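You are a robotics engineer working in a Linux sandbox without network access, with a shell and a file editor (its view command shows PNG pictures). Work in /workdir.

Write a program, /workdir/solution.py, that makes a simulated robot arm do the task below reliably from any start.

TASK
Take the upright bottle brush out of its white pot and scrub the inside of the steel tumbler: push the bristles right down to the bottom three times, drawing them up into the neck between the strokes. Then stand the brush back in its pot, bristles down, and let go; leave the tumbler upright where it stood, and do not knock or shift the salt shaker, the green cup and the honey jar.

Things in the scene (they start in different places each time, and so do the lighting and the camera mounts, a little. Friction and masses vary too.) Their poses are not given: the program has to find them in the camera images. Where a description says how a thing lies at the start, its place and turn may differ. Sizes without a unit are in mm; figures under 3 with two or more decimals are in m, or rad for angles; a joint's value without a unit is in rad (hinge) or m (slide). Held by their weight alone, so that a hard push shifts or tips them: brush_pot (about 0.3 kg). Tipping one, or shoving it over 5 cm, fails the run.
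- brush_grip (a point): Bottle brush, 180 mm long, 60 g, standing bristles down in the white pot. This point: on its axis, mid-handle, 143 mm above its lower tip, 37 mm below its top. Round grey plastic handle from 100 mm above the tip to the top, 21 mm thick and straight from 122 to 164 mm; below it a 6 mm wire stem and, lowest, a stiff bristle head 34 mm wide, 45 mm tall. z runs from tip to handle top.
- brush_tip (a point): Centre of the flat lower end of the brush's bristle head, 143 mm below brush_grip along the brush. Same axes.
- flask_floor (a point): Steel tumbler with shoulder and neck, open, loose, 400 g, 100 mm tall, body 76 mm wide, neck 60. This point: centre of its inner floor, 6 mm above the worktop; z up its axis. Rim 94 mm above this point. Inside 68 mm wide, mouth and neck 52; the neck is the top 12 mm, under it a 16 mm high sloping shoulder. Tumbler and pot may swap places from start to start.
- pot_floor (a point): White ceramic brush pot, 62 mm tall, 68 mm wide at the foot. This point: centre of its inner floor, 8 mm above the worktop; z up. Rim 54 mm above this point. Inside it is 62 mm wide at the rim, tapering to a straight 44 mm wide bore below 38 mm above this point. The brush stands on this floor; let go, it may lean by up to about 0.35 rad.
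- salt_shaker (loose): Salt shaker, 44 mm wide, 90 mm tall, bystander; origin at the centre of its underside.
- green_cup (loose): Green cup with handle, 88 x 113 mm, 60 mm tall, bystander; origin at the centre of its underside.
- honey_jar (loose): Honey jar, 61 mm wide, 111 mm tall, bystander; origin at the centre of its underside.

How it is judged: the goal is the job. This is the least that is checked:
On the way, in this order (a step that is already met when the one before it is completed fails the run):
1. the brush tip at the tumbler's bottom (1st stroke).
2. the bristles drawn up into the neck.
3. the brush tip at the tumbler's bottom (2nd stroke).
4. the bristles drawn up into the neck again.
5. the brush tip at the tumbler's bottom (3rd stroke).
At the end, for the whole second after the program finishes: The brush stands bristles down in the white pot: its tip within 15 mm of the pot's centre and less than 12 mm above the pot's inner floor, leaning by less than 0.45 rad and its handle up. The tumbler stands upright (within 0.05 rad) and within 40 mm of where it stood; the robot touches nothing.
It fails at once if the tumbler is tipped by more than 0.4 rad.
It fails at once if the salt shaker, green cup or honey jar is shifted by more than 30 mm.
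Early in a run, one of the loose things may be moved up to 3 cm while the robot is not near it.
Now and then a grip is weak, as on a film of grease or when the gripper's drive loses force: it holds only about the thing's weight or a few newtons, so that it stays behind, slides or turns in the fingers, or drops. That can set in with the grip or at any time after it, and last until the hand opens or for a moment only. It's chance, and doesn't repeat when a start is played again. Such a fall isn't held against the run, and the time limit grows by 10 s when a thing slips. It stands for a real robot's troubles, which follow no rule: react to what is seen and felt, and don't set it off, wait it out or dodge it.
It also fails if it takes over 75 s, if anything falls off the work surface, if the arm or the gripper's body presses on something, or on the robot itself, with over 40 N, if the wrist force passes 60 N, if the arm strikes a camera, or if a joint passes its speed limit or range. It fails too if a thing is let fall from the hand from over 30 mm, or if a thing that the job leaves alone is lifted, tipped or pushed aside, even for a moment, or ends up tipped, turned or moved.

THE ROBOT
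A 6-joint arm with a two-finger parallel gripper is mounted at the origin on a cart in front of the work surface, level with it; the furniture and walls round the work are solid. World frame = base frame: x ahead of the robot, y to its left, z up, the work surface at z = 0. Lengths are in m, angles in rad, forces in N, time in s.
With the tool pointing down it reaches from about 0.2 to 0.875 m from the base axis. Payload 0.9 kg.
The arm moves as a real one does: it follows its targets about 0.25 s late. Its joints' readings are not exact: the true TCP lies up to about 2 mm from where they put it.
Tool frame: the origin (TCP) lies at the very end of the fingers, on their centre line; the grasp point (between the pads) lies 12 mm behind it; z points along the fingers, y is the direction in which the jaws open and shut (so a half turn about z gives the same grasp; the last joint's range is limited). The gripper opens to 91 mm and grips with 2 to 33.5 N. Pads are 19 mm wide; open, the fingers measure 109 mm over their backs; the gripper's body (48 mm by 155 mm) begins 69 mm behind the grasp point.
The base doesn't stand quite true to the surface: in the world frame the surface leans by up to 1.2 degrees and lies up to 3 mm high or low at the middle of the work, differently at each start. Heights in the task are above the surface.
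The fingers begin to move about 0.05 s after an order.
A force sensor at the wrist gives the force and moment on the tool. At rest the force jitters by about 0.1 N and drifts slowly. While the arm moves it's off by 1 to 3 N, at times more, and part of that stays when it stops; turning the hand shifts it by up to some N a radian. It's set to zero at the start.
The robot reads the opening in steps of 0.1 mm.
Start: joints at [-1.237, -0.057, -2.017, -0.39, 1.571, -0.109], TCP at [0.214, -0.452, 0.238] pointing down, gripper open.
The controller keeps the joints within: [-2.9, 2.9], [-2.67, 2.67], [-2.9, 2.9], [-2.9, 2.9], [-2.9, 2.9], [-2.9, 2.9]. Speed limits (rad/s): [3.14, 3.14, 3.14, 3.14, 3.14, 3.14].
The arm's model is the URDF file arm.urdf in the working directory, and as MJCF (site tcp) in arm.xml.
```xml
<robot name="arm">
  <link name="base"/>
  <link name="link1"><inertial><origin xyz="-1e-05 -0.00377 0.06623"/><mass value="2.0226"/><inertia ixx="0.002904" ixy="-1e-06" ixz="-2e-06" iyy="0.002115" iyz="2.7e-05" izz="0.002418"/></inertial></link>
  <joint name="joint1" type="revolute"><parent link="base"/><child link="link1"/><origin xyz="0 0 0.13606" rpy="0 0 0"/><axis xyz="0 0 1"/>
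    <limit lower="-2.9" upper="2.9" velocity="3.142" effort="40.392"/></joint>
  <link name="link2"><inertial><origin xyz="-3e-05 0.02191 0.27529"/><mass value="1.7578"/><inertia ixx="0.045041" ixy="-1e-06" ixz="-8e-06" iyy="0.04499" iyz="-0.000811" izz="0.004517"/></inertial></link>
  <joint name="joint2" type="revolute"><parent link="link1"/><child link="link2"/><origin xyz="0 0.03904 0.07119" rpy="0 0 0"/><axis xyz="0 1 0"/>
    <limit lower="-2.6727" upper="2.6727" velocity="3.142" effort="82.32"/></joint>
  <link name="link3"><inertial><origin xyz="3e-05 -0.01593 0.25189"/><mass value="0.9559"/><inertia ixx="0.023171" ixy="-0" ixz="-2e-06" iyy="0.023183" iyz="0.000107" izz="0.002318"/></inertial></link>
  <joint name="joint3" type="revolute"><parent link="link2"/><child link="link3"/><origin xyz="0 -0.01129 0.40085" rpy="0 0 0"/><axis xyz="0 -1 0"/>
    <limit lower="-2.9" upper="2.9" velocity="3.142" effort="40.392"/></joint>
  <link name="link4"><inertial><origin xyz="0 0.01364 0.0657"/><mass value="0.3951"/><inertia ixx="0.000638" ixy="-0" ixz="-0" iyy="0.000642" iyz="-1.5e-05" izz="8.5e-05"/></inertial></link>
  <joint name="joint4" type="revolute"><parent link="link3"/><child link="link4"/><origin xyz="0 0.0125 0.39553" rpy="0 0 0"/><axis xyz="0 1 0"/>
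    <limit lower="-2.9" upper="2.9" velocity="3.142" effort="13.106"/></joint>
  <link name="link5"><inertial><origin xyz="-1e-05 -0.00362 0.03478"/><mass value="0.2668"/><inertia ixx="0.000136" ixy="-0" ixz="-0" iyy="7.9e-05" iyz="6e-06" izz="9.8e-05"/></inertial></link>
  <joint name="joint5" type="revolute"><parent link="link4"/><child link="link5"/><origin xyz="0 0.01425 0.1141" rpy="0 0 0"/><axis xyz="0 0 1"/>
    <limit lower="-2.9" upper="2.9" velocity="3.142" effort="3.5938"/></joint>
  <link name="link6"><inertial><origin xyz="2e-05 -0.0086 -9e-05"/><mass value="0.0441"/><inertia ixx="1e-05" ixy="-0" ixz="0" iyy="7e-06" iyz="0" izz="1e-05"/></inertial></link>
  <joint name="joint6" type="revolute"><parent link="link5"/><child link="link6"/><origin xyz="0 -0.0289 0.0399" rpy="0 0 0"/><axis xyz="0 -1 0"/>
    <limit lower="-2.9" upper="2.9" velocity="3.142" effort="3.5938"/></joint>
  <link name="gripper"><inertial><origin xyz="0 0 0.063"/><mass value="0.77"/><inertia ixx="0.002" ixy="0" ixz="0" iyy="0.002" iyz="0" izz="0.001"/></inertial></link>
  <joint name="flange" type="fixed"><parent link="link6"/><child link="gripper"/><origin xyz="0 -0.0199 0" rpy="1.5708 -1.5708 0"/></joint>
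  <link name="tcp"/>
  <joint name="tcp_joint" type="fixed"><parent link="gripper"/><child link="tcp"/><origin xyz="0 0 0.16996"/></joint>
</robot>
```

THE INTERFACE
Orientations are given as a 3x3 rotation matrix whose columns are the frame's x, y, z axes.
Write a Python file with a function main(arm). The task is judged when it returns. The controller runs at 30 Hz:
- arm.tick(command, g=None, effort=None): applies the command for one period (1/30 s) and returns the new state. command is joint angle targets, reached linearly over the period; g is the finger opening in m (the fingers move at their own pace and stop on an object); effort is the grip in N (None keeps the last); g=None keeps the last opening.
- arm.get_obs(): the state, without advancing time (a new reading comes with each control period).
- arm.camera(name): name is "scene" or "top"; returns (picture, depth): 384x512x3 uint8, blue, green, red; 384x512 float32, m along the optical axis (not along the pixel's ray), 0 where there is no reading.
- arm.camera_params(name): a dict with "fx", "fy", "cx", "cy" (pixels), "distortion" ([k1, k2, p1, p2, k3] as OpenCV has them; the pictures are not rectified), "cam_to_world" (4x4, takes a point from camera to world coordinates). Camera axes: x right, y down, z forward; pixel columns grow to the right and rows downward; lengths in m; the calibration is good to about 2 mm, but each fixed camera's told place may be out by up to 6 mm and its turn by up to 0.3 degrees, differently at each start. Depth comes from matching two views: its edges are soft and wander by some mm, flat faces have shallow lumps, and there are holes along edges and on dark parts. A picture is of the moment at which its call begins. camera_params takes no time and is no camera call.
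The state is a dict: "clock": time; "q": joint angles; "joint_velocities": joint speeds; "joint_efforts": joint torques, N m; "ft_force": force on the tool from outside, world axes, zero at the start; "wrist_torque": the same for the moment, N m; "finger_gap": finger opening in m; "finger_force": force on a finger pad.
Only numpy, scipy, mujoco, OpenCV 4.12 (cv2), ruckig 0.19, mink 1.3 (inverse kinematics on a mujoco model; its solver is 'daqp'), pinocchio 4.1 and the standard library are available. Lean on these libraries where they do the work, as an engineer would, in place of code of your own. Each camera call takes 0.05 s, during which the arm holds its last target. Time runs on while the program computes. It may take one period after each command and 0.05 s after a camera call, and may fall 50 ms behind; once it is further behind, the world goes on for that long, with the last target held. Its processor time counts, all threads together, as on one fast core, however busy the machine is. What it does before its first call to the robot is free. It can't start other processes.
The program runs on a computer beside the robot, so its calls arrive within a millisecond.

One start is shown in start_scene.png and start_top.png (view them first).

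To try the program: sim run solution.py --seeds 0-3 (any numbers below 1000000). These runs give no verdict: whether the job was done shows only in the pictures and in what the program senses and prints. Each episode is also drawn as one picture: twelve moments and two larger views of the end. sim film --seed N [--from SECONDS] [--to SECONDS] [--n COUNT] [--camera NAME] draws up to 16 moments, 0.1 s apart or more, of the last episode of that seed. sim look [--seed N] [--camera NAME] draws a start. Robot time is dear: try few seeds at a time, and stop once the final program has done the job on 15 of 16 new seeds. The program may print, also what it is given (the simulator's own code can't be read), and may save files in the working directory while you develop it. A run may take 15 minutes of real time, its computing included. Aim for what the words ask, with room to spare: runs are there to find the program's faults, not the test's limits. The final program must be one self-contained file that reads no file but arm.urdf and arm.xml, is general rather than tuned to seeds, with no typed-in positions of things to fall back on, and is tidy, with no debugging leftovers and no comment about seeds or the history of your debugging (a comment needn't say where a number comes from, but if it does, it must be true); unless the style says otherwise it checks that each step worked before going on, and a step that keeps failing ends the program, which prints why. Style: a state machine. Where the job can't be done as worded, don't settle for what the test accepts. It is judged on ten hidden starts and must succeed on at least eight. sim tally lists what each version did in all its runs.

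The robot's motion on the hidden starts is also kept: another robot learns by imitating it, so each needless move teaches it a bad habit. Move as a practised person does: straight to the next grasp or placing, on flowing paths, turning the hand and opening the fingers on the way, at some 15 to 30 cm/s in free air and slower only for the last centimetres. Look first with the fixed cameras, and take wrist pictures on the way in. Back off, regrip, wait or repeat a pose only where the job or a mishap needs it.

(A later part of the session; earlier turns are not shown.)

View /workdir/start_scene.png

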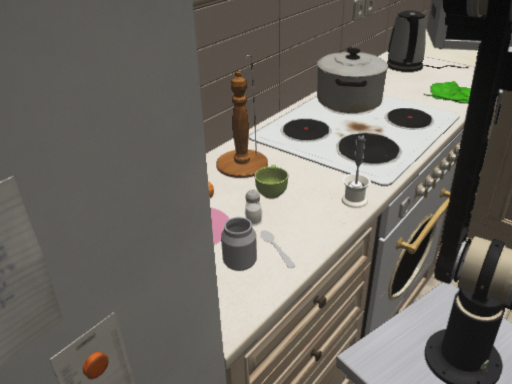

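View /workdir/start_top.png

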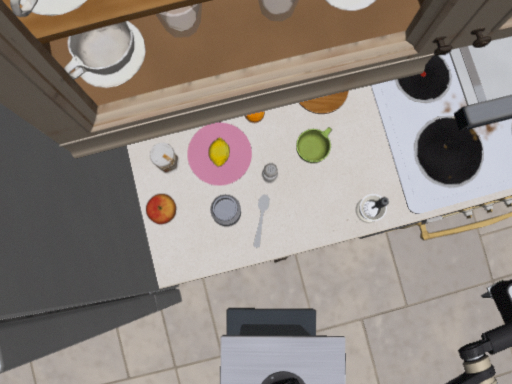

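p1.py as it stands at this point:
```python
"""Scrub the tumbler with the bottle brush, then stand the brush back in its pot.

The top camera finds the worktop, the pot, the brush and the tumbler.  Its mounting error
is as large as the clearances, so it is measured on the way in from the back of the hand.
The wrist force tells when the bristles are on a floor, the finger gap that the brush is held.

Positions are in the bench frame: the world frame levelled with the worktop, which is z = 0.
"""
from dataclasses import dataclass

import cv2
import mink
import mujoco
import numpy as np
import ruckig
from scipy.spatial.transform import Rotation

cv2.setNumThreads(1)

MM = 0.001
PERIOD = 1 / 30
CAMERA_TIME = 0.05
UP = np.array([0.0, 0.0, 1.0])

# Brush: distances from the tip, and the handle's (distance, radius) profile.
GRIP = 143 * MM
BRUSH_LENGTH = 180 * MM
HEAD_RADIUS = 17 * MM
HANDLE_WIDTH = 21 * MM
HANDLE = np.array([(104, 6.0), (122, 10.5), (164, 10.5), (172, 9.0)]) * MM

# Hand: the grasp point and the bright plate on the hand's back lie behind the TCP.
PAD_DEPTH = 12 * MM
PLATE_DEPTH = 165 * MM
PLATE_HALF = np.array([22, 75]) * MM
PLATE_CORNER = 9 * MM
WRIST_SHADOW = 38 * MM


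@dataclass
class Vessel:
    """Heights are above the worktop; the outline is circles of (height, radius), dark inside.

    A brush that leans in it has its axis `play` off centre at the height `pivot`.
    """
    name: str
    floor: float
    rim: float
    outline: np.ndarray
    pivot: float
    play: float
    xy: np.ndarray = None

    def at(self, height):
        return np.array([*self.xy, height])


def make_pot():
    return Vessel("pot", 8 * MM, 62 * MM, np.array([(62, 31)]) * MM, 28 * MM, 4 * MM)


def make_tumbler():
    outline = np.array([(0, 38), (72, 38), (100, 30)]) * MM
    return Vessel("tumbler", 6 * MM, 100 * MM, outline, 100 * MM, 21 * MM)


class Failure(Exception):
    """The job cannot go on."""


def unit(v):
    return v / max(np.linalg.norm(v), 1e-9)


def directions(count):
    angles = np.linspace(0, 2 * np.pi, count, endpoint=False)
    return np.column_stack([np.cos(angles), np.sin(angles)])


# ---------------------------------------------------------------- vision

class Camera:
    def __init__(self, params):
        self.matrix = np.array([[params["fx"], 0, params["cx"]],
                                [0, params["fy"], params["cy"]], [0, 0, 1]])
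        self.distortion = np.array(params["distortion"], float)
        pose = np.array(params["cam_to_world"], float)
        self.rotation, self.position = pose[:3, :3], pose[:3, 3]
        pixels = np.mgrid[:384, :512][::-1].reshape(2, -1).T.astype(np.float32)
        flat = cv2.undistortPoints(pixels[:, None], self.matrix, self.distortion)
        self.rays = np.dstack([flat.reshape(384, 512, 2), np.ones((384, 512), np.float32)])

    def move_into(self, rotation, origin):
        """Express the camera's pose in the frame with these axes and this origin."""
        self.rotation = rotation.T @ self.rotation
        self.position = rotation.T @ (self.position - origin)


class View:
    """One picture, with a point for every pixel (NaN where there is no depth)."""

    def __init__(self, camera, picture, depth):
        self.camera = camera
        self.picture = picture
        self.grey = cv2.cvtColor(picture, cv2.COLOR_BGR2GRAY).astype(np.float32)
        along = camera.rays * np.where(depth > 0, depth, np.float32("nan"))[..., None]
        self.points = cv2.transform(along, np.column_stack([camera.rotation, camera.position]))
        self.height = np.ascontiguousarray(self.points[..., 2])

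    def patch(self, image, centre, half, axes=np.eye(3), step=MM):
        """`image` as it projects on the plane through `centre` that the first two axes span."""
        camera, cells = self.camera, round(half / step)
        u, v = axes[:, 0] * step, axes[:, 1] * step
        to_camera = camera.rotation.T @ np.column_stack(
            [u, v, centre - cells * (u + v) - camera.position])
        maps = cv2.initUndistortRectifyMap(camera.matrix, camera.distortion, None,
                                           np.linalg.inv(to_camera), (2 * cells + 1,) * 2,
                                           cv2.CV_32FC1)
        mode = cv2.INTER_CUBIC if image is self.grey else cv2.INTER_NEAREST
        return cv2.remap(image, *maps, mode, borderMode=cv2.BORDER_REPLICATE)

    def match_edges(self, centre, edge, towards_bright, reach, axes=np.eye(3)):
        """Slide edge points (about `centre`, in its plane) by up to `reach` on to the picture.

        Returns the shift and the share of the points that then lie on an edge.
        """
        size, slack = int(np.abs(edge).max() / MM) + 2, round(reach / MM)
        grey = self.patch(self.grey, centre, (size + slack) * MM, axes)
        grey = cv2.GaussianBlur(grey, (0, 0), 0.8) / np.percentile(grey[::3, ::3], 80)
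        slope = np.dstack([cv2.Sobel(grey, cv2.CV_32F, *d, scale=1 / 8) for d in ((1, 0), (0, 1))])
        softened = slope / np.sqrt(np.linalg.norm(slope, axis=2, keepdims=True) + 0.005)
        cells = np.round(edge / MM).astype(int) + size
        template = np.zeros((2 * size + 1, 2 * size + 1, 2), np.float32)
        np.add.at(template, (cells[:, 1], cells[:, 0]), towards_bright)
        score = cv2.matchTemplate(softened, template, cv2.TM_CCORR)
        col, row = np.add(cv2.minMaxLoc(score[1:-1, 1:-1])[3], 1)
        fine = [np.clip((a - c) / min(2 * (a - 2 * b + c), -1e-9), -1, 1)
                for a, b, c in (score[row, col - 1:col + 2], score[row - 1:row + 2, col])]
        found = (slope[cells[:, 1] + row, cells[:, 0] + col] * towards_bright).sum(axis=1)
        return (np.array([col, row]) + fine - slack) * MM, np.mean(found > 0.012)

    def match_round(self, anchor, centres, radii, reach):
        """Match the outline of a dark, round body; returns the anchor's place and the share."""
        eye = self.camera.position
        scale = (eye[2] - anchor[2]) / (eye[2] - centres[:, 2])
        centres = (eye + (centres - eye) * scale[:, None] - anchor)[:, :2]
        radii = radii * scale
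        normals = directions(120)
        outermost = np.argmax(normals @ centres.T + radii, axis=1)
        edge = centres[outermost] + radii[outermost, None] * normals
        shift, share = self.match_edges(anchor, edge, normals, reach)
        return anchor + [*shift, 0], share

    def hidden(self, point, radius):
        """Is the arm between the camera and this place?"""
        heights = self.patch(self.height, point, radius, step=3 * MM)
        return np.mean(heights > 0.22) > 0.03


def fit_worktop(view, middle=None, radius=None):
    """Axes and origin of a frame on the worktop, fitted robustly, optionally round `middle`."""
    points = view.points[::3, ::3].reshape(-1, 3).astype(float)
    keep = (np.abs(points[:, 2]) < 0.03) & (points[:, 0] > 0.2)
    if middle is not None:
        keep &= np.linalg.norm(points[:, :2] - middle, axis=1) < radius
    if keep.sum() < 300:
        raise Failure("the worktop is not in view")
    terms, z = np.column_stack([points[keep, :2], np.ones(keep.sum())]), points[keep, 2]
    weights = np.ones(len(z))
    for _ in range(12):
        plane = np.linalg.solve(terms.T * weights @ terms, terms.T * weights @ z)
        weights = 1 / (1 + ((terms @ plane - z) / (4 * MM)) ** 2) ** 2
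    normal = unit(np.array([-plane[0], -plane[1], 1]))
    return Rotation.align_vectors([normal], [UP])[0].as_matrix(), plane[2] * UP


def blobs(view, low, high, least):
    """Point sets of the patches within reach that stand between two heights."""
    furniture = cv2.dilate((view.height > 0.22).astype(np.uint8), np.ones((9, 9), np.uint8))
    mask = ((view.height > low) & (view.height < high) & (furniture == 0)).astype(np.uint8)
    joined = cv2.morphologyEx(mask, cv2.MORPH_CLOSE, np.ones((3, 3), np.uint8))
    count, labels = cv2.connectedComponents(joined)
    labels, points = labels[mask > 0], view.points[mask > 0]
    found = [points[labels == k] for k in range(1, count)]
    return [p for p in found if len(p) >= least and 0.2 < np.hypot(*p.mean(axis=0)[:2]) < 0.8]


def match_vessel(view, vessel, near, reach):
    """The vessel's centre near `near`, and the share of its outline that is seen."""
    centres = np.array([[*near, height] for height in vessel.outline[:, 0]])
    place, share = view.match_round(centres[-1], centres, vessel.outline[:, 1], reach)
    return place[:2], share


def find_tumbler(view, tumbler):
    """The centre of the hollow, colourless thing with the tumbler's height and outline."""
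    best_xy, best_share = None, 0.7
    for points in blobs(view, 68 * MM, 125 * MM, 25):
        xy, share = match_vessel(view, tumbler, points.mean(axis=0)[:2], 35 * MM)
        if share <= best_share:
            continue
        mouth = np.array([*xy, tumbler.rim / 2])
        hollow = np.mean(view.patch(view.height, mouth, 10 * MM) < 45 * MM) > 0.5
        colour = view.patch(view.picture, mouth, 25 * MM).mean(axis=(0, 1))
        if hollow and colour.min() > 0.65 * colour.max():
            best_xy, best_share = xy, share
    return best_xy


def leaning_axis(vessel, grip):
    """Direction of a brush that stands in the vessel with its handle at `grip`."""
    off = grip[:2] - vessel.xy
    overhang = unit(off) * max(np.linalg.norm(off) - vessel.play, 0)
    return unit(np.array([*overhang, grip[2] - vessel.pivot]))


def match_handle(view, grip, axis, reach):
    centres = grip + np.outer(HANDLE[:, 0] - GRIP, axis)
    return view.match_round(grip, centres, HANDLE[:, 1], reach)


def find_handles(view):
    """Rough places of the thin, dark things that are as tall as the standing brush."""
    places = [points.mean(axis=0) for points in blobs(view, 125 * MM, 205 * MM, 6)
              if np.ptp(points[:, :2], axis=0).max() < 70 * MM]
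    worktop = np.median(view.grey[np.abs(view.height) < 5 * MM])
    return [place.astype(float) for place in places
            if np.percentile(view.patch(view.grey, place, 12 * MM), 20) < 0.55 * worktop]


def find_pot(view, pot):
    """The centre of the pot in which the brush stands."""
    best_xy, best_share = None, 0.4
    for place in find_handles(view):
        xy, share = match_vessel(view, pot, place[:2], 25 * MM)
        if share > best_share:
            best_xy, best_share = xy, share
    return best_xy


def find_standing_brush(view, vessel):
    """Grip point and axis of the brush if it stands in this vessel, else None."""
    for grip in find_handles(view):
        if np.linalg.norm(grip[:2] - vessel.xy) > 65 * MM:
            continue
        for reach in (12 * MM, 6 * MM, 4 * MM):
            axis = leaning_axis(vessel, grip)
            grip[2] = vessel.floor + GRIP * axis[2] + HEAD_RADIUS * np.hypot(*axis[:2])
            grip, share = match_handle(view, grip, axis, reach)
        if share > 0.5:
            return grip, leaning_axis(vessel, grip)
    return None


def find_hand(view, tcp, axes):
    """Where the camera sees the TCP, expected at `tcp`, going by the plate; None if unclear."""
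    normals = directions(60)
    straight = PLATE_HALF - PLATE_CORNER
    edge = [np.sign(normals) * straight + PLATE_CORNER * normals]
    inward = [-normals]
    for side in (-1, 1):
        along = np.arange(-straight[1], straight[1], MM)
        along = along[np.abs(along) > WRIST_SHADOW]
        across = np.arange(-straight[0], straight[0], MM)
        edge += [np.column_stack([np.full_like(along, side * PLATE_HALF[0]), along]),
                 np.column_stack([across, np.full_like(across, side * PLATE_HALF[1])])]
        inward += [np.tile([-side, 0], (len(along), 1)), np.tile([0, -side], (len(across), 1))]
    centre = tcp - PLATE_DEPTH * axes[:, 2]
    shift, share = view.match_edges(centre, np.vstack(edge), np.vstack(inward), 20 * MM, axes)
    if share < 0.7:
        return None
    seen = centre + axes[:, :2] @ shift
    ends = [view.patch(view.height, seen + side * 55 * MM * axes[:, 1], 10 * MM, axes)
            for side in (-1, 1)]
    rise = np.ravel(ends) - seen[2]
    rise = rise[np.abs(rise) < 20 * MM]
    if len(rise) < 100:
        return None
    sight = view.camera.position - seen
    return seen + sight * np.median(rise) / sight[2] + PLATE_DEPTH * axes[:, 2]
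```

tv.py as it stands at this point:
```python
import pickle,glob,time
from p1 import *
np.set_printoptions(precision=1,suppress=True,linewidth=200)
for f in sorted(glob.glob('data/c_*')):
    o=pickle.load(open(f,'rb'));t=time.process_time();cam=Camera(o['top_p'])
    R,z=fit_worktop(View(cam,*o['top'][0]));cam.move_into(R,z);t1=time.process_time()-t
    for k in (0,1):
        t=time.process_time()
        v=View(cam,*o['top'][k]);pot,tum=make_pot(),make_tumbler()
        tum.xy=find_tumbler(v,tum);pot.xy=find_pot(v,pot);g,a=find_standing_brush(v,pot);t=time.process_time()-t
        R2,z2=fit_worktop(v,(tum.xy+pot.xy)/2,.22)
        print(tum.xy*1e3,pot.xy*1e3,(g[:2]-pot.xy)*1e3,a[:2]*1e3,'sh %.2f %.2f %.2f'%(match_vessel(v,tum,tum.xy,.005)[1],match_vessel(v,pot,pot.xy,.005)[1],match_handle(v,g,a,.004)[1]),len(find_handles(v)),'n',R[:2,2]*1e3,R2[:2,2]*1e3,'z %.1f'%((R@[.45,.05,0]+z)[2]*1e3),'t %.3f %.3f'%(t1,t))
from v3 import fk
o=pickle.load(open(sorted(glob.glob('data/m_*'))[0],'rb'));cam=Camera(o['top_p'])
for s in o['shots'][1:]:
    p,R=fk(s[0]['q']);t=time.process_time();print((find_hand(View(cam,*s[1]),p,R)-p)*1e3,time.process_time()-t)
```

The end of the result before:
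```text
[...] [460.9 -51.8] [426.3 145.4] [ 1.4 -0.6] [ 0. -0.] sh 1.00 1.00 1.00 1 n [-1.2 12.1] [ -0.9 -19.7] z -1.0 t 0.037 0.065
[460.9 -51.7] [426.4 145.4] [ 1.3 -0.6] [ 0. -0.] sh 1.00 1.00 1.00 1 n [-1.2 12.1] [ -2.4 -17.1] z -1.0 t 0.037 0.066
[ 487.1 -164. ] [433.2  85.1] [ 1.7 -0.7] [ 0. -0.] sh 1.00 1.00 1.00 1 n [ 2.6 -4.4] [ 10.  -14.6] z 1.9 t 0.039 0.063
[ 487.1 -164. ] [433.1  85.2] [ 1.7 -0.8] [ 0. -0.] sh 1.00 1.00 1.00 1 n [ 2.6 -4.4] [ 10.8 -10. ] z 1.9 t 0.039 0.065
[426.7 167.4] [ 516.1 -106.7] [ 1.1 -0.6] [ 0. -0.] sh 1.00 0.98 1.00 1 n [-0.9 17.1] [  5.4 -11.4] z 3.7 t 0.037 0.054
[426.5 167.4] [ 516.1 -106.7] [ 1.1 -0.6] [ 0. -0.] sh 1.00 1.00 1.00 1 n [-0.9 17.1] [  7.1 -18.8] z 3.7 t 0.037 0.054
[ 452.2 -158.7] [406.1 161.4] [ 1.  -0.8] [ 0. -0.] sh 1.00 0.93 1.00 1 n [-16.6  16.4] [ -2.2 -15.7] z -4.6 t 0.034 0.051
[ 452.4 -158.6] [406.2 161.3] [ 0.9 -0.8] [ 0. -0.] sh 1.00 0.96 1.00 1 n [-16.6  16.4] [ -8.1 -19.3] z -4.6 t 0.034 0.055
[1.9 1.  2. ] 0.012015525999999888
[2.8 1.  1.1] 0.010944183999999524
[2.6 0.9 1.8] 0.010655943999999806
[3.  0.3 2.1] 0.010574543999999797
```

```bash
cd /workdir; cat > tp.py <<'E'
import pickle,glob,time
from p1 import *
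np.set_printoptions(precision=1,suppress=True,linewidth=200)
def fit(view,dbg=None):
    P=view.points
    low=(np.abs(P[...,2])<.025)&(P[...,0]>.2)&(np.hypot(P[...,0],P[...,1])<.8)
    col=view.picture.astype(np.float32)+1;ch=col/col.sum(2,keepdims=True)
    ahead=low&(abs(P[...,1])<.2)
    ref=np.median(ch[ahead],0);g=np.median(view.grey[ahead])
    m=((abs(ch-ref).max(2)<.012)&(abs(view.grey/g-1)<.12)&~(abs(P[...,2])>.025)).astype(np.uint8)
    m=cv2.erode(cv2.medianBlur(m,3),np.ones((7,7),np.uint8))>0
    m&=low
    p=P[m].astype(float);A=np.column_stack([p[:,:2],np.ones(len(p))]);w=np.ones(len(p))
    for _ in range(5):
        c=np.linalg.solve(A.T*w@A,A.T*w@p[:,2]);w=1/(1+((A@c-p[:,2])/.006)**2)
    im=view.picture.copy();im[m]=cv2.applyColorMap(np.clip((p[:,2]-A@c)/.016*255+128,0,255).astype(np.uint8)[:,None],cv2.COLORMAP_JET)[:,0]
    return np.array([-c[0],-c[1],c@[.45,.05,1]])*1e3,im
A=[];ims=[]
for f in sorted(glob.glob('data/c_*')):
    o=pickle.load(open(f,'rb'));r=[]
    for n in('top','scene'):
        cam=Camera(o[n+'_p'])
        for k in range(2):
            a,im=fit(View(cam,*o[n][k]));r.append(a)
        ims.append(im)
    print(*r);A.append(r)
A=np.array(A);print(A.mean(0),A.std(0),(A[:,0]-A[:,2]).std(0),(A[:,0]-A[:,1]).std(0),(A[:,3]-A[:,2]).std(0))
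cv2.imwrite('d.png',np.vstack([np.hstack(ims[i:i+4]) for i in range(0,12,4)]))
E
python3 tp.py
```

View /workdir/d.png

```text
[  3.3 -10.7  -0.4] [ 4.7 -9.2 -0.3] [ -2.2 -19.1   0.5] [ -0.6 -17.5   0.3]
[-15.8  -2.5   0.1] [-17.2  -1.1  -0. ] [-16.6   1.7  -2. ] [-17.4   0.   -1.6]
[11.3  0.8 -4.5] [ 9.4  1.6 -4.3] [ 8.8 10.6  9.1] [10.1 10.8  9.2]
[18.8 -1.3  1.9] [18.6 -2.4  2. ] [16.4 -0.3 -7.2] [17.9 -1.  -7.1]
[ -1.1 -10.4  -2.2] [ -2.3 -11.1  -2.2] [-10.8 -20.4  -9.7] [ -8.7 -18.5  -9.7]
[-15.1 -17.3  -3.4] [-11.4 -14.   -3.1] [-12.3 -19.2  -2.8] [ -8.3 -17.7  -2.8]
[  0.8 -17.2  -1.1] [  0.8 -17.   -1.3] [ 0.8 -6.3  0.9] [ 1.5 -6.9  0.8]
[11.5 -0.5 -3.2] [12.9  1.1 -3.3] [13.4  1.9  9.5] [13.3  0.8  9.6]
[ 9.7  9.3 -1.9] [ 7.6  9.  -1.8] [ 2.7 13.6  7.5] [ 4.4 13.7  7.4]
[ 12.4 -14.6   0.5] [ 16.3 -13.4   0.6] [ 9.3 -6.9  5.3] [13.  -5.7  5.6]
[15.4 11.7  3.2] [13.  11.   3.2] [12.1 11.4 -4.3] [13.9 10.2 -3.6]
[-4.4  7.  -5.4] [-5.4  6.9 -5.4] [-2.5 12.1 -1. ] [-7.7 10.9 -0.7]
[[ 3.9 -3.8 -1.4]
 [ 3.9 -3.2 -1.3]
 [ 1.6 -1.7  0.5]
 [ 2.6 -1.7  0.6]] [[10.9  9.8  2.5]
 [10.8  9.2  2.4]
 [10.4 12.2  6. ]
 [10.8 11.3  6. ]] [3.6 6.2 7.3] [2.1 1.2 0.2] [2.3 1.2 0.2]
```

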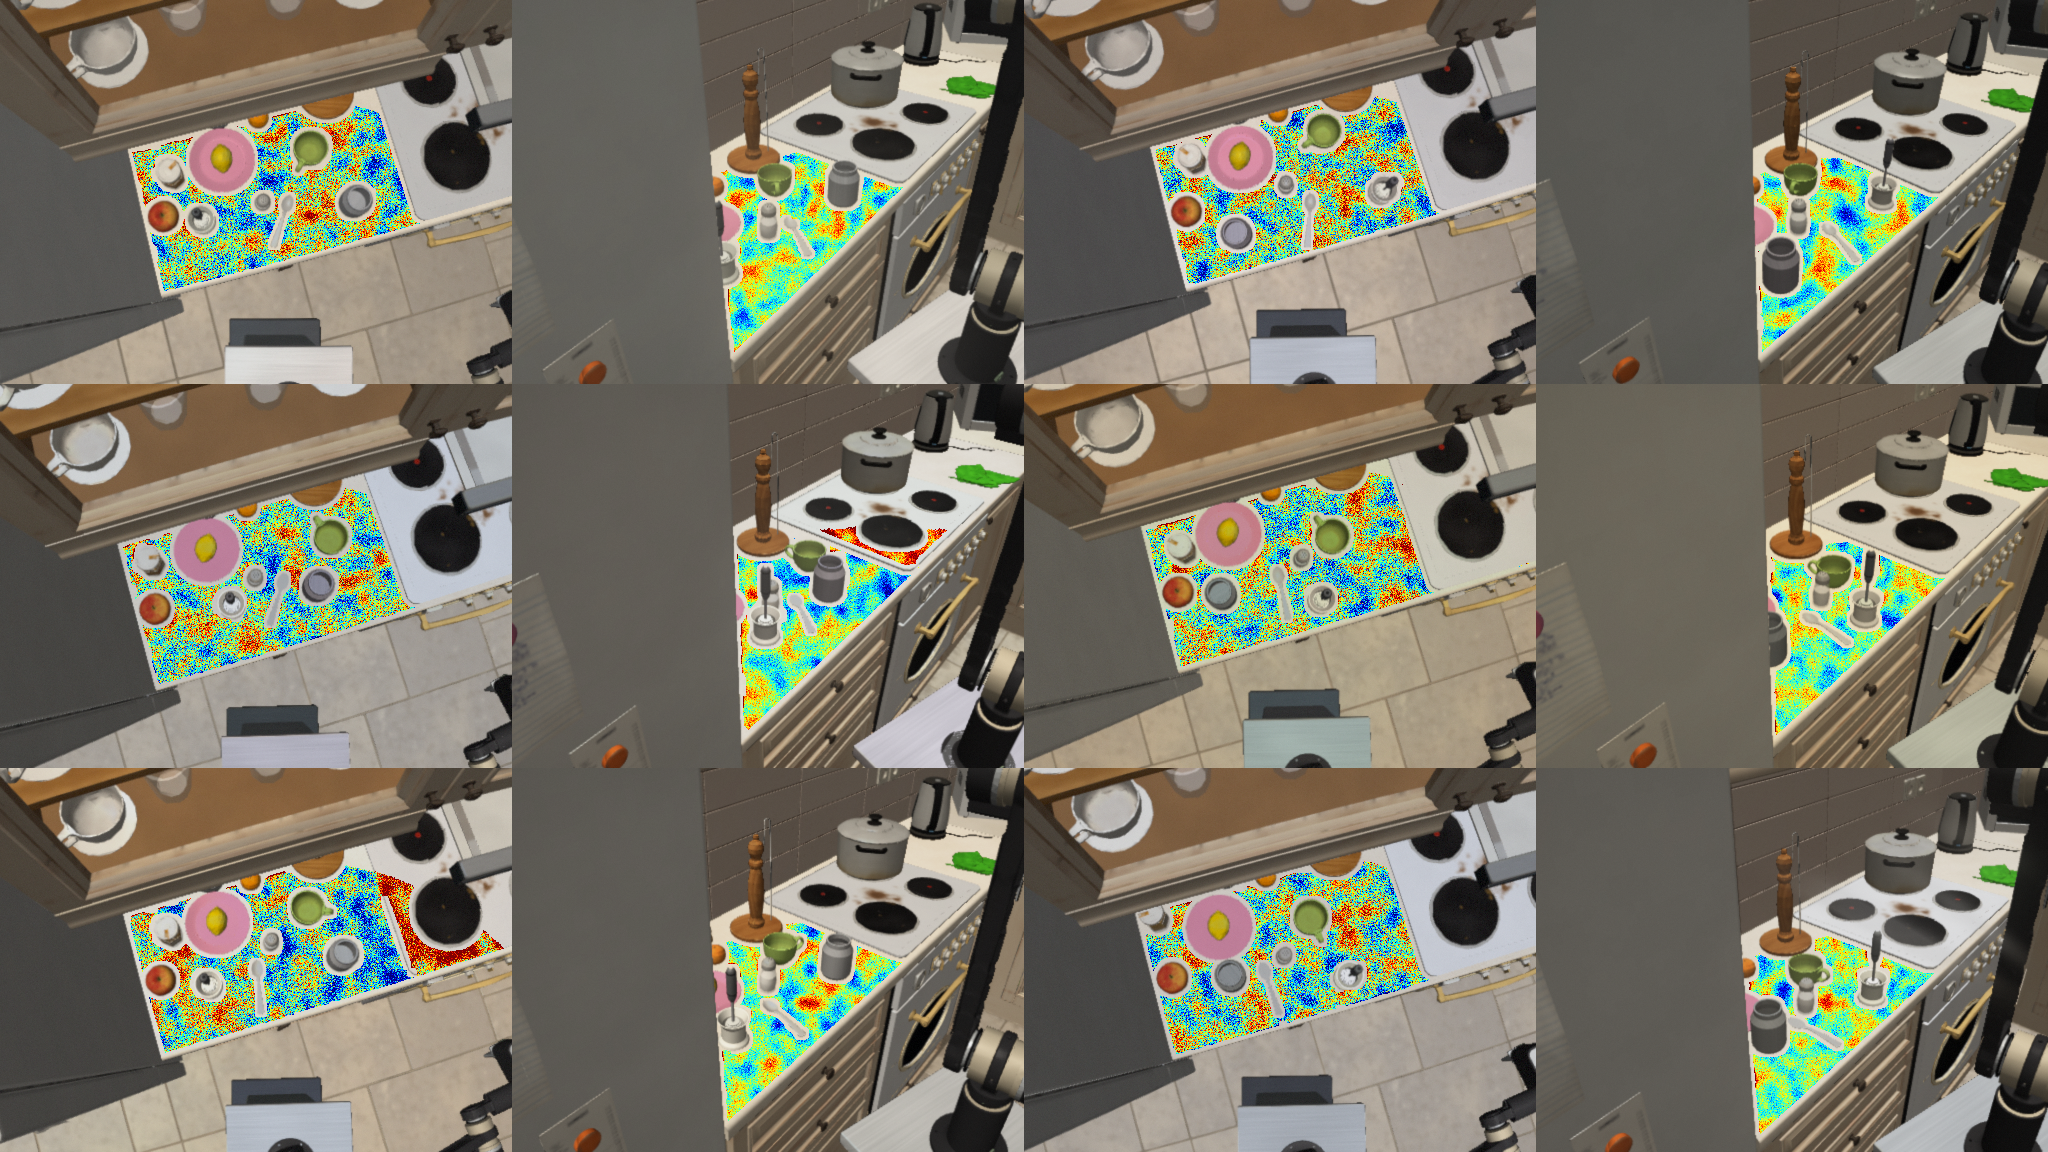

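```bash
cd /workdir; python3 - <<'E'
s=open('p1.py').read()
a=s.index('def fit_worktop');b=s.index('def blobs')
s=s[:a]+'''def fit_worktop(view):
    """Axes and origin of a frame on the largest level patch of the worktop's colour."""
    level = (np.abs(view.height) < 25 * MM) & (view.points[..., 0] > 0.2)
    ahead = level & (np.abs(view.points[..., 1]) < 0.2)
    if ahead.sum() < 1000:
        raise Failure("the worktop is not in view")
    colour = view.picture.astype(np.float32) + 1
    colour /= colour.sum(axis=2, keepdims=True)
    alike = ((np.abs(colour - np.median(colour[ahead], axis=0)).max(axis=2) < 0.015)
             & (np.abs(view.grey / np.median(view.grey[ahead]) - 1) < 0.12))
    bare = cv2.erode(cv2.medianBlur(alike.astype(np.uint8), 3), np.ones((7, 7), np.uint8))
    labels = cv2.connectedComponents(bare)[1]
    sizes = np.bincount(labels[level], minlength=2)[1:]
    if sizes.max() < 1000:
        raise Failure("too little of the worktop is bare")
    points = view.points[level & (labels == sizes.argmax() + 1)].astype(float)
    terms = np.column_stack([points[:, :2], np.ones(len(points))])
    slope_x, slope_y, height = np.linalg.lstsq(terms, points[:, 2], rcond=None)[0]
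    normal = unit(np.array([-slope_x, -slope_y, 1]))
    return Rotation.align_vectors([normal], [UP])[0].as_matrix(), height * UP


'''+s[b:]
a=s.index('    centres = np.array([[*near');b=s.index('def find_tumbler')
s=s[:a]+'''    for span in (reach, 4 * MM):
        centres = np.array([[*near, height] for height in vessel.outline[:, 0]])
        place, share = view.match_round(centres[-1], centres, vessel.outline[:, 1], span)
        near = place[:2]
    return near, share


'''+s[b:]
s=s.replace('from dataclasses import dataclass\n','from collections import Counter\nfrom dataclasses import dataclass\nfrom enum import Enum, auto\n')
s=s.replace('''    xy: np.ndarray = None
''','''    xy: np.ndarray = None
    touch: float = None     # height of the TCP when the held brush was last felt on the floor
''')
s=s.replace('''class Failure(Exception):
    """The job cannot go on."""
''','''class Failure(Exception):
    """The job cannot go on."""


class Mishap(Exception):
    """A step went wrong; the brush has to be found and grasped afresh."""
''')
s=s.replace('''WRIST_SHADOW = 38 * MM
''','''WRIST_SHADOW = 38 * MM
TIP_REACH = GRIP - PAD_DEPTH            # from the TCP to the tip of the held brush
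OPENING = 56 * MM
FULL_OPENING = 90 * MM
GRIP_EFFORT = 16.0

# Motion.
STROKES = 3
NECK_LIFT = 70 * MM                     # tip above the tumbler's floor: bristles fill the neck
CARRY_HEIGHT = 138 * MM                 # tip above the worktop
HOVER_HEIGHT = 232 * MM                 # TCP above the worktop, clear of the standing brush
STAND_BACK = 0.12                       # this far towards the base the hand hides nothing
LAST_LOOK = 0.16                        # closer than this the hand hides what it is going to
FREE_SPEED = 0.27
STROKE_SPEED = 0.15
FEEL_SPEED = 0.022
ACCELERATION = 0.9
JERK = 6.0
TURN_RADIUS = 0.15                      # a turn of one radian takes as long as a path this long
TOUCH_FORCE = 3.5
BUMP_FORCE = 7.0
MAX_TRIES = 4
''')
open('p1.py','w').write(s)
E
cat > p2.py <<'E'


# ---------------------------------------------------------------- motion

def hand_axes(pose):
    """Tool axes of a pose (x, y, z, tilt about x, tilt about y, yaw); untilted it points down."""
    tilt, yaw = Rotation.from_rotvec([[pose[3], pose[4], 0], [0, 0, pose[5]]])
    return (tilt * yaw).as_matrix() * [1, -1, -1]


def nearest_yaw(yaw, reference):
    """The yaw closest to `reference` that gives the same grasp as `yaw`."""
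    return reference + (yaw - reference + np.pi / 2) % np.pi - np.pi / 2


class Leg:
    """A straight, jerk-limited move.  Legs that overlap in time add up to a rounded path."""

    def __init__(self, change, speed):
        self.change, self.time = change, 0.0
        self.length = max(np.linalg.norm(change[:3]), TURN_RADIUS * np.linalg.norm(change[3:]), 1e-6)
        request = ruckig.InputParameter(1)
        request.current_position, request.target_position = [0.0], [self.length]
        request.max_velocity, request.max_acceleration = [speed], [ACCELERATION]
        request.max_jerk = [JERK]
        self.profile = ruckig.Trajectory(1)
        ruckig.Ruckig(1).calculate(request, self.profile)

    def time_left(self):
        return self.profile.duration - self.time

    def still_to_go(self):
        return self.change * (1 - self.profile.at_time(self.time)[0][0] / self.length)


class Hand:
    """Moves the hand in the bench frame as the camera sees it, and reads its sensors."""

    def __init__(self, arm, model, rotation, origin):
        self.arm, self.rotation, self.origin = arm, rotation, origin
        self.state = arm.get_obs()
        self.measured = mink.Configuration(model, self.state["q"])
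        self.commanded = mink.Configuration(model, self.state["q"])
        self.task = mink.FrameTask("tcp", "site", position_cost=1.0, orientation_cost=1.0)
        self.camera_error = np.zeros(3)     # where the camera sees a point, less where it is
        self.opening = None
        self.legs, self.overdue = [], 0.0
        self.force = np.zeros(3)
        self.force_zero = np.zeros(3)
        position, axes = self.tool()
        tilt = Rotation.align_vectors([-axes[:, 2]], [UP])[0]
        x_axis = tilt.inv().apply(axes[:, 0])
        self.goal = np.array([*position, *tilt.as_rotvec()[:2], np.arctan2(x_axis[1], x_axis[0])])

    def tool(self):
        """Measured position and axes of the TCP."""
        self.measured.update(self.state["q"])
        pose = self.measured.get_transform_frame_to_world("tcp", "site").as_matrix()
        return (self.rotation.T @ (pose[:3, 3] - self.origin) + self.camera_error,
                self.rotation.T @ pose[:3, :3])

    @property
    def position(self):
        return self.tool()[0]

    @property
    def destination(self):
        return self.goal[:3] + self.camera_error

    @property
    def gap(self):
        return self.state["finger_gap"]

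    @property
    def push(self):
        """Force on the hand, smoothed, less the sensor's offset."""
        return self.force - self.force_zero

    def go(self, position, speed, yaw=None):
        """Add a leg that ends at `position`, pointing down; it begins at once."""
        goal = np.array([*(position - self.camera_error), 0, 0, self.goal[5] if yaw is None else yaw])
        self.legs.append(Leg(goal - self.goal, speed))
        self.goal = goal

    def go_to_height(self, height, speed):
        self.go(np.array([*self.destination[:2], height]), speed)

    def time_left(self):
        return max((leg.time_left() for leg in self.legs), default=0.0)

    def target(self):
        return self.goal - sum(leg.still_to_go() for leg in self.legs)

    def stop(self):
        """Drop the rest of the path and stay where the hand now is."""
        self.goal = np.array([*(self.position - self.camera_error), *self.target()[3:]])
        self.legs = []

    def solve(self, configuration, pose, rounds):
        """Inverse kinematics, starting from and leaving its result in `configuration`."""
        rotation = mink.SO3.from_matrix(self.rotation @ hand_axes(pose))
        self.task.set_target(mink.SE3.from_rotation_and_translation(
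            rotation, self.rotation @ pose[:3] + self.origin))
        for _ in range(rounds):
            change = mink.solve_ik(configuration, [self.task], 1.0, "daqp", damping=1e-6)
            configuration.integrate_inplace(change, 1.0)
        return configuration.q

    def step(self, ahead=0.0):
        """Run one control period."""
        for leg in self.legs:
            leg.time += PERIOD + self.overdue + ahead
        self.overdue = 0.0
        self.legs = [leg for leg in self.legs if leg.time_left() > 0]
        joints = self.solve(self.commanded, self.target(), 2)
        self.state = self.arm.tick(joints, self.opening, GRIP_EFFORT)
        self.force += 0.6 * (self.rotation.T @ self.state["ft_force"] - self.force)
        if np.linalg.norm(self.push) < TOUCH_FORCE:
            self.force_zero += 0.04 * self.push

    def snapshot(self):
        """A top picture taken on the move; the path is led and then caught up round the call."""
        self.step(ahead=CAMERA_TIME / 2)
        self.overdue = CAMERA_TIME / 2
        return self.arm.camera("top")


# ---------------------------------------------------------------- the job

class State(Enum):
    SURVEY = auto()     # find the worktop, the vessels and the brush
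    REACH = auto()      # bring the open fingers round the handle
    GRASP = auto()
    CARRY = auto()      # lift the brush out and take it over the other vessel
    PUSH = auto()       # down to the tumbler's floor
    DRAW = auto()       # up into the neck
    STAND = auto()      # down to the pot's floor
    LET_GO = auto()     # open, draw back
    INSPECT = auto()    # see where the brush is: done, or grasp it again
    REAIM = auto()      # the bristles met a rim: draw back with them and look again
    DONE = auto()


class Job:
    def __init__(self, arm, model):
        self.arm, self.model = arm, model
        self.camera = Camera(arm.camera_params("top"))
        self.hand = None
        self.pot, self.tumbler = make_pot(), make_tumbler()
        self.holder = self.pot          # the vessel that the brush is in or over
        self.grip = None                # the standing brush's grip point
        self.holding = False
        self.strokes = 0
        self.setbacks = Counter()

    def run(self):
        state = State.SURVEY
        while state is not State.DONE:
            try:
                state = getattr(self, state.name.lower())()
            except Mishap as mishap:
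                self.hand.stop()
                self.setback(state, mishap)
                state = State.LET_GO

    def setback(self, state, reason):
        self.setbacks[state] += 1
        if self.setbacks[state] >= MAX_TRIES:
            raise Failure(f"{state.name} keeps failing: {reason}")
        print(f"{state.name}: {reason}")

    # ---- waiting and watching

    def wait(self, condition, timeout=6.0):
        """Run until the condition holds, minding the grip; False if it never does."""
        deadline = self.hand.state["clock"] + timeout
        while not condition():
            if self.hand.state["clock"] > deadline:
                return False
            self.hand.step()
            if self.holding and self.hand.gap < HANDLE_WIDTH / 3:
                raise Mishap("the brush slipped out of the fingers")
        return True

    def travel(self, condition):
        """Wait on a way that should be free."""
        def bumped():
            return np.linalg.norm(self.hand.push) > 2 * BUMP_FORCE

        if not self.wait(lambda: condition() or bumped()):
            raise Failure("the arm does not get to where it is sent")
        if bumped() and not self.holding:
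            raise Mishap("the hand bumped into something")
        if bumped():
            raise Failure("the brush is caught on something")

    def blend(self, overlap):
        """Wait until the next leg may begin, `overlap` seconds before the present ones end."""
        self.travel(lambda: self.hand.time_left() <= overlap)

    def arrive(self, within):
        hand = self.hand
        self.travel(lambda: np.linalg.norm(hand.position - hand.destination) < within)

    def come_within(self, xy, distance):
        self.travel(lambda: np.linalg.norm(self.hand.position[:2] - xy) < distance)

    def look(self):
        return View(self.camera, *self.hand.snapshot())

    def calibrate(self, view):
        """Update the camera's error from the hand in a picture just taken."""
        position, axes = self.hand.tool()
        seen = find_hand(view, position, axes)
        if seen is not None:
            self.hand.camera_error += seen - position

    def track(self, view, vessel):
        """Follow a vessel that may have been moved, if it is in clear view."""
        if view.hidden(vessel.at(vessel.rim), 35 * MM):
            return
        xy, share = match_vessel(view, vessel, vessel.xy, 36 * MM)
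        if share > 0.7:
            vessel.xy = xy

    def easy_yaw(self):
        """The yaw that keeps the jaws about square to the arm at both vessels."""
        middle = self.pot.xy + self.tumbler.xy
        return np.arctan2(middle[1], middle[0])

    def draw_back(self, height):
        """Rise to `height` and draw towards the base, out of the camera's way."""
        hand = self.hand
        hand.go_to_height(max(height, hand.destination[2]), FREE_SPEED)
        self.blend(0.35)
        back = STAND_BACK * unit(hand.destination[:2])
        hand.go(hand.destination - [*back, 0], FREE_SPEED)
        self.arrive(3 * MM)

    def feel_floor(self, vessel, margin):
        """Lower the brush, slowly from `margin` above the floor, until it meets something.

        Returns how far above the expected floor that was, or None if nothing was felt.
        """
        hand = self.hand

        def touching():
            near_floor = hand.position[2] < vessel.touch + 2 * margin
            return hand.push[2] > (TOUCH_FORCE if near_floor else BUMP_FORCE)

        hand.go_to_height(vessel.touch + margin, STROKE_SPEED)
        self.wait(lambda: touching() or hand.time_left() < 0.15)
        hand.go_to_height(vessel.touch - 14 * MM, FEEL_SPEED)
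        self.wait(lambda: touching() or hand.position[2] < vessel.touch - 11 * MM)
        felt = touching()
        hand.stop()
        return hand.position[2] - vessel.touch if felt else None

    # ---- states

    def survey(self):
        picture = self.arm.camera("top")
        frame = fit_worktop(View(self.camera, *picture))
        self.camera.move_into(*frame)
        self.hand = Hand(self.arm, self.model, *frame)
        view = View(self.camera, *picture)
        while True:
            self.tumbler.xy, self.pot.xy = find_tumbler(view, self.tumbler), find_pot(view, self.pot)
            if self.tumbler.xy is not None and self.pot.xy is not None:
                self.grip = find_standing_brush(view, self.pot)
                if self.grip is not None:
                    return State.REACH
            missing = "the tumbler" if self.tumbler.xy is None else "the brush in its pot"
            self.setback(State.SURVEY, f"cannot find {missing}")
            view = self.look()

    def leaning(self):
        return np.linalg.norm(self.grip[:2] - self.holder.xy) > 9 * MM

    def aim_at_handle(self):
        """Head for above the handle.  The jaws are turned to shut along a leaning brush's lean."""
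        hand, yaw = self.hand, self.easy_yaw()
        hand.opening = FULL_OPENING if self.leaning() else OPENING
        if self.leaning():
            off = self.grip[:2] - self.holder.xy
            yaw = nearest_yaw(np.arctan2(off[1], off[0]) + np.pi / 2, yaw)
        hand.go(np.array([*self.grip[:2], HOVER_HEIGHT]), FREE_SPEED, yaw)

    def reach(self):
        hand = self.hand
        self.aim_at_handle()
        if np.linalg.norm(hand.position[:2] - self.grip[:2]) > LAST_LOOK:
            self.come_within(self.grip[:2], LAST_LOOK + 0.02)
            view = self.look()
            self.calibrate(view)
            hand.step()
            self.track(view, self.holder)
            hand.step()
            grip = find_standing_brush(view, self.holder)
            if grip is not None:
                self.grip = grip
            self.aim_at_handle()
        self.blend(0.35)
        grasp = np.array([*self.grip[:2], self.holder.floor + TIP_REACH])
        hand.go(grasp, STROKE_SPEED)
        self.come_within(self.grip[:2], 6 * MM)
        self.calibrate(self.look())
        hand.go(grasp, STROKE_SPEED)
        self.arrive(4 * MM)
        return State.GRASP

    def grasp(self):
        hand = self.hand
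        if self.leaning():      # the closing fingers push the handle upright
            hand.go(self.holder.at(hand.destination[2]), 0.08)
            self.blend(0.1)
        hand.opening = 0.0
        self.track(self.look(), self.tumbler)

        def clamped():
            return hand.gap < HANDLE_WIDTH + 2 * MM and hand.state["finger_force"] > GRIP_EFFORT / 2

        if not self.wait(clamped, timeout=1.2) or hand.gap < HANDLE_WIDTH - 3 * MM:
            raise Mishap("the fingers have no firm hold of the handle")
        self.holding = True
        for vessel in (self.pot, self.tumbler):
            vessel.touch = hand.position[2] + vessel.floor - self.holder.floor
        if self.holder is self.tumbler and self.strokes < STROKES:
            return State.DRAW
        return State.CARRY

    def carry(self):
        hand = self.hand
        vessel = self.tumbler if self.strokes < STROKES else self.pot
        height = vessel.touch - vessel.floor + CARRY_HEIGHT
        hand.go_to_height(height, FREE_SPEED)
        clear = height - CARRY_HEIGHT + max(self.holder.rim + 15 * MM, 90 * MM)
        self.travel(lambda: hand.target()[2] + hand.camera_error[2] > clear)
        hand.go(vessel.at(height), FREE_SPEED, self.easy_yaw())
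        self.come_within(vessel.xy, LAST_LOOK + 0.02)
        self.track(self.look(), vessel)
        hand.go(vessel.at(height), FREE_SPEED)
        self.blend(0.2 if vessel is self.tumbler else 0.4)
        self.holder = vessel
        return State.PUSH if vessel is self.tumbler else State.STAND

    def push(self):
        early = self.feel_floor(self.tumbler, 4 * MM if self.strokes else 8 * MM)
        if early is None:
            raise Mishap("the brush gives way in the fingers")
        if early > 50 * MM:
            self.setback(State.PUSH, "the bristles met the tumbler's rim")
            return State.REAIM
        if early > 10 * MM:
            raise Mishap("the brush has slid down in the fingers")
        self.tumbler.touch += early
        self.strokes += 1
        return State.DRAW if self.strokes < STROKES else State.CARRY

    def draw(self):
        hand = self.hand
        hand.go(self.tumbler.at(self.tumbler.touch + NECK_LIFT), STROKE_SPEED)
        self.travel(lambda: hand.position[2] > self.tumbler.touch + NECK_LIFT - 12 * MM)
        return State.PUSH

    def stand(self):
        early = self.feel_floor(self.pot, 7 * MM)
        if early is not None and early > 34 * MM:
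            self.setback(State.STAND, "the bristles met the pot's rim")
            return State.REAIM
        return State.LET_GO

    def reaim(self):
        self.draw_back(self.holder.touch - self.holder.floor + CARRY_HEIGHT)
        view = self.look()
        self.calibrate(view)
        self.track(view, self.holder)
        return State.CARRY

    def let_go(self):
        hand = self.hand
        self.holding = False
        hand.opening = max(OPENING, hand.opening)
        if not self.wait(lambda: hand.gap > 0.75 * OPENING, timeout=2.0):
            raise Failure("the fingers do not open")
        hand.force_zero = hand.force.copy()
        self.draw_back(HOVER_HEIGHT)
        return State.INSPECT

    def inspect(self):
        view = self.look()
        for vessel in (self.pot, self.tumbler):
            self.track(view, vessel)
            self.grip = find_standing_brush(view, vessel)
            if self.grip is not None:
                self.holder = vessel
                finished = vessel is self.pot and self.strokes == STROKES
                return State.DONE if finished else State.REACH
        self.setback(State.INSPECT, "the brush is in neither vessel")
        return State.INSPECT


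MODEL = mujoco.MjModel.from_xml_path("arm.xml")


def main(arm):
    try:
        Job(arm, MODEL).run()
        print("Done: the tumbler is scrubbed and the brush stands in its pot.")
    except Failure as failure:
        print(f"Stopped: {failure}.")
E
python3 - <<'E'
s=open('/workdir/p1.py').read()
s=s.replace('"""Grip point and axis of the brush if','"""Grip point of the brush if').replace('return grip, leaning_axis(vessel, grip)','return grip')
open('/workdir/solution.py','w').write(s+open('/workdir/p2.py').read())
E
rm p1.py p2.py
cat > harness.py <<'E'

# ---- development harness
import pickle, os, time
class Rec:
    def __init__(s,arm): s.a=arm;s.log=[];s.shots=[];s.tag='';s.job=None;s.hook=None
    def tick(s,q,g=None,e=None):
        if s.hook: g,e=s.hook(s,g,e)
        o=s.a.tick(q,g,e);h=s.job.hand
        s.log.append(dict(o,tag=s.tag,pos=h.position,tgt=h.target()[:3]+h.camera_error,push=h.push.copy(),g=g));return o
    def get_obs(s): return s.a.get_obs()
    def camera(s,n):
        t=s.a.get_obs();r=s.a.camera(n);s.shots.append((s.tag,n,t,r));return r
    def camera_params(s,n): return s.a.camera_params(n)
INJECT=None
def main(arm):
    np.set_printoptions(precision=1,suppress=True,linewidth=200)
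    rec=Rec(arm);job=Job(rec,MODEL);rec.job=job;rec.hook=INJECT;line=[]
    def wrap(name,f):
        def g(*a):
            rec.tag=name;line.append('%s %.1f'%(name,rec.get_obs()['clock']));return f(*a)
        return g
    for st in State:
        if st is not State.DONE: setattr(job,st.name.lower(),wrap(st.name,getattr(job,st.name.lower())))
    c,t,ff=job.calibrate,job.track,job.feel_floor;notes=[]
    def c2(v): c(v);notes.append('cal%s'%(job.hand.camera_error*1e3))
    def t2(v,ves):
        o=ves.xy;t(v,ves);notes.append('%s%s'%(ves.name[0],'-' if o is ves.xy else (ves.xy-o)*1e3))
    def f2(*a):
        r=ff(*a);notes.append('floor %s'%(None if r is None else round(r*1e3,1)));return r
    job.calibrate,job.track,job.feel_floor=c2,t2,f2
    try:
        job.run();print('DONE')
    except Failure as e: print('FAIL',e)
    finally:
        print(' | '.join(line));print(' '.join(notes))
        print('pot',job.pot.xy*1e3,'tum',job.tumbler.xy*1e3,'grip-pot',None if job.grip is None else (job.grip[:2]-job.pot.xy)*1e3)
        dt=np.diff([l['clock'] for l in rec.log]);print('long dts',(dt[dt>.04]*1e3).round())
        name='data/r_%d_%d.pkl'%(job.pot.xy[0]*1e3,os.getpid());print(name)
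        pickle.dump(dict(log=rec.log,shots=rec.shots,top_p=arm.camera_params('top'),scene_p=arm.camera_params('scene'),frame=(job.hand.rotation,job.hand.origin),pot=job.pot.xy,tum=job.tumbler.xy,err=job.hand.camera_error),open(name,'wb'))
E
cat > tv.py <<'E'
import pickle,glob,time
from solution import *
np.set_printoptions(precision=1,suppress=True,linewidth=200)
for f in sorted(glob.glob('data/c_*')):
    o=pickle.load(open(f,'rb'));t=time.process_time();cam=Camera(o['top_p'])
    R,z=fit_worktop(View(cam,*o['top'][0]));cam.move_into(R,z);t1=time.process_time()-t
    for k in (0,1):
        t=time.process_time()
        v=View(cam,*o['top'][k]);pot,tum=make_pot(),make_tumbler()
        tum.xy=find_tumbler(v,tum);pot.xy=find_pot(v,pot);g=find_standing_brush(v,pot);t=time.process_time()-t
        print(tum.xy*1e3,pot.xy*1e3,(g[:2]-pot.xy)*1e3,'n',R[:2,2]*1e3,'t %.3f %.3f'%(t1,t))
E
python3 tv.py | sed -n '1~2p;4p'; cat solution.py harness.py > dev.py; sim run dev.py --seeds 0-0
```

```text
[ 513.6 -166.1] [466.3 220.3] [1.  0.1] n [  1.8 -11.7] t 0.103 0.111
[411.3 181.7] [ 516.9 -189.4] [0.  0.1] n [-17.3  -2.9] t 0.073 0.093
[411.3 181.7] [ 516.9 -189.5] [-0.   0.2] n [-17.3  -2.9] t 0.073 0.107
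[512.1 -89.6] [472.9 128. ] [1.2 0.5] n [10.2 -0.2] t 0.085 0.097
[459.  214.2] [440.7 -34.5] [ 0.8 -1.4] n [15.8  6.3] t 0.077 0.129
[ 525.3 -148.5] [460.5 194.6] [ 1.  -0.5] n [-5.2 -7.8] t 0.073 0.121
[470.7 170. ] [ 468.3 -123.4] [ 0.5 -0. ] n [-15.5 -17.3] t 0.076 0.171
[411.5 110.6] [447.8 -74.1] [ 0.6 -0.2] n [ -0.2 -17.5] t 0.073 0.092
[ 488.9 -133.3] [467.8 169.3] [1.1 0.6] n [10.4 -1.3] t 0.074 0.110
[461.4 -52.4] [425.9 145.4] [ 0.8 -0.6] n [ 6.5 12. ] t 0.075 0.127
[ 487.6 -165.2] [432.8  85.2] [ 1.1 -0.6] n [ 9.9 -5.4] t 0.074 0.088
[427. 168.] [ 515.6 -106.6] [-0.2 -0.1] n [14.3 11. ] t 0.073 0.105
[ 452.7 -159.4] [405.4 162. ] [-0.1 -0. ] n [-5.6  6.5] t 0.072 0.104
seed 0: ran (19.48 s)
  peaks (forces smoothed over 0.04 s; joint_speed as a share of its limit): {'wrist_N': 8.6, 'joint_speed': 0.24}
  printed:
    DONE
    SURVEY 0.0 | REACH 0.1 | GRASP 4.0 | CARRY 4.3 | PUSH 6.5 | DRAW 8.2 | PUSH 9.1 | DRAW 10.3 | PUSH 11.1 | CARRY 12.3 | STAND 14.5 | LET_GO 16.2 | INSPECT 18.1
    cal[2.4 0.6 2.7] p[0. 0.] cal[3.  0.3 2. ] t[ 0. -0.] t[-0.2 -0.2] floor 0.3 floor 0.0 floor -0.0 p[0.1 0. ] floor -0.0 p[-0.1 -0. ]
    pot [466.4 220.4] tum [ 513.5 -166.3] grip-pot [-0.9 -0.5]
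    long dts [83. 83. 83. 83. 83.]
    data/r_466_1341.pkl
seed 0 drawn, picture: /workdir/pics/film_14_0.png
1 run
```

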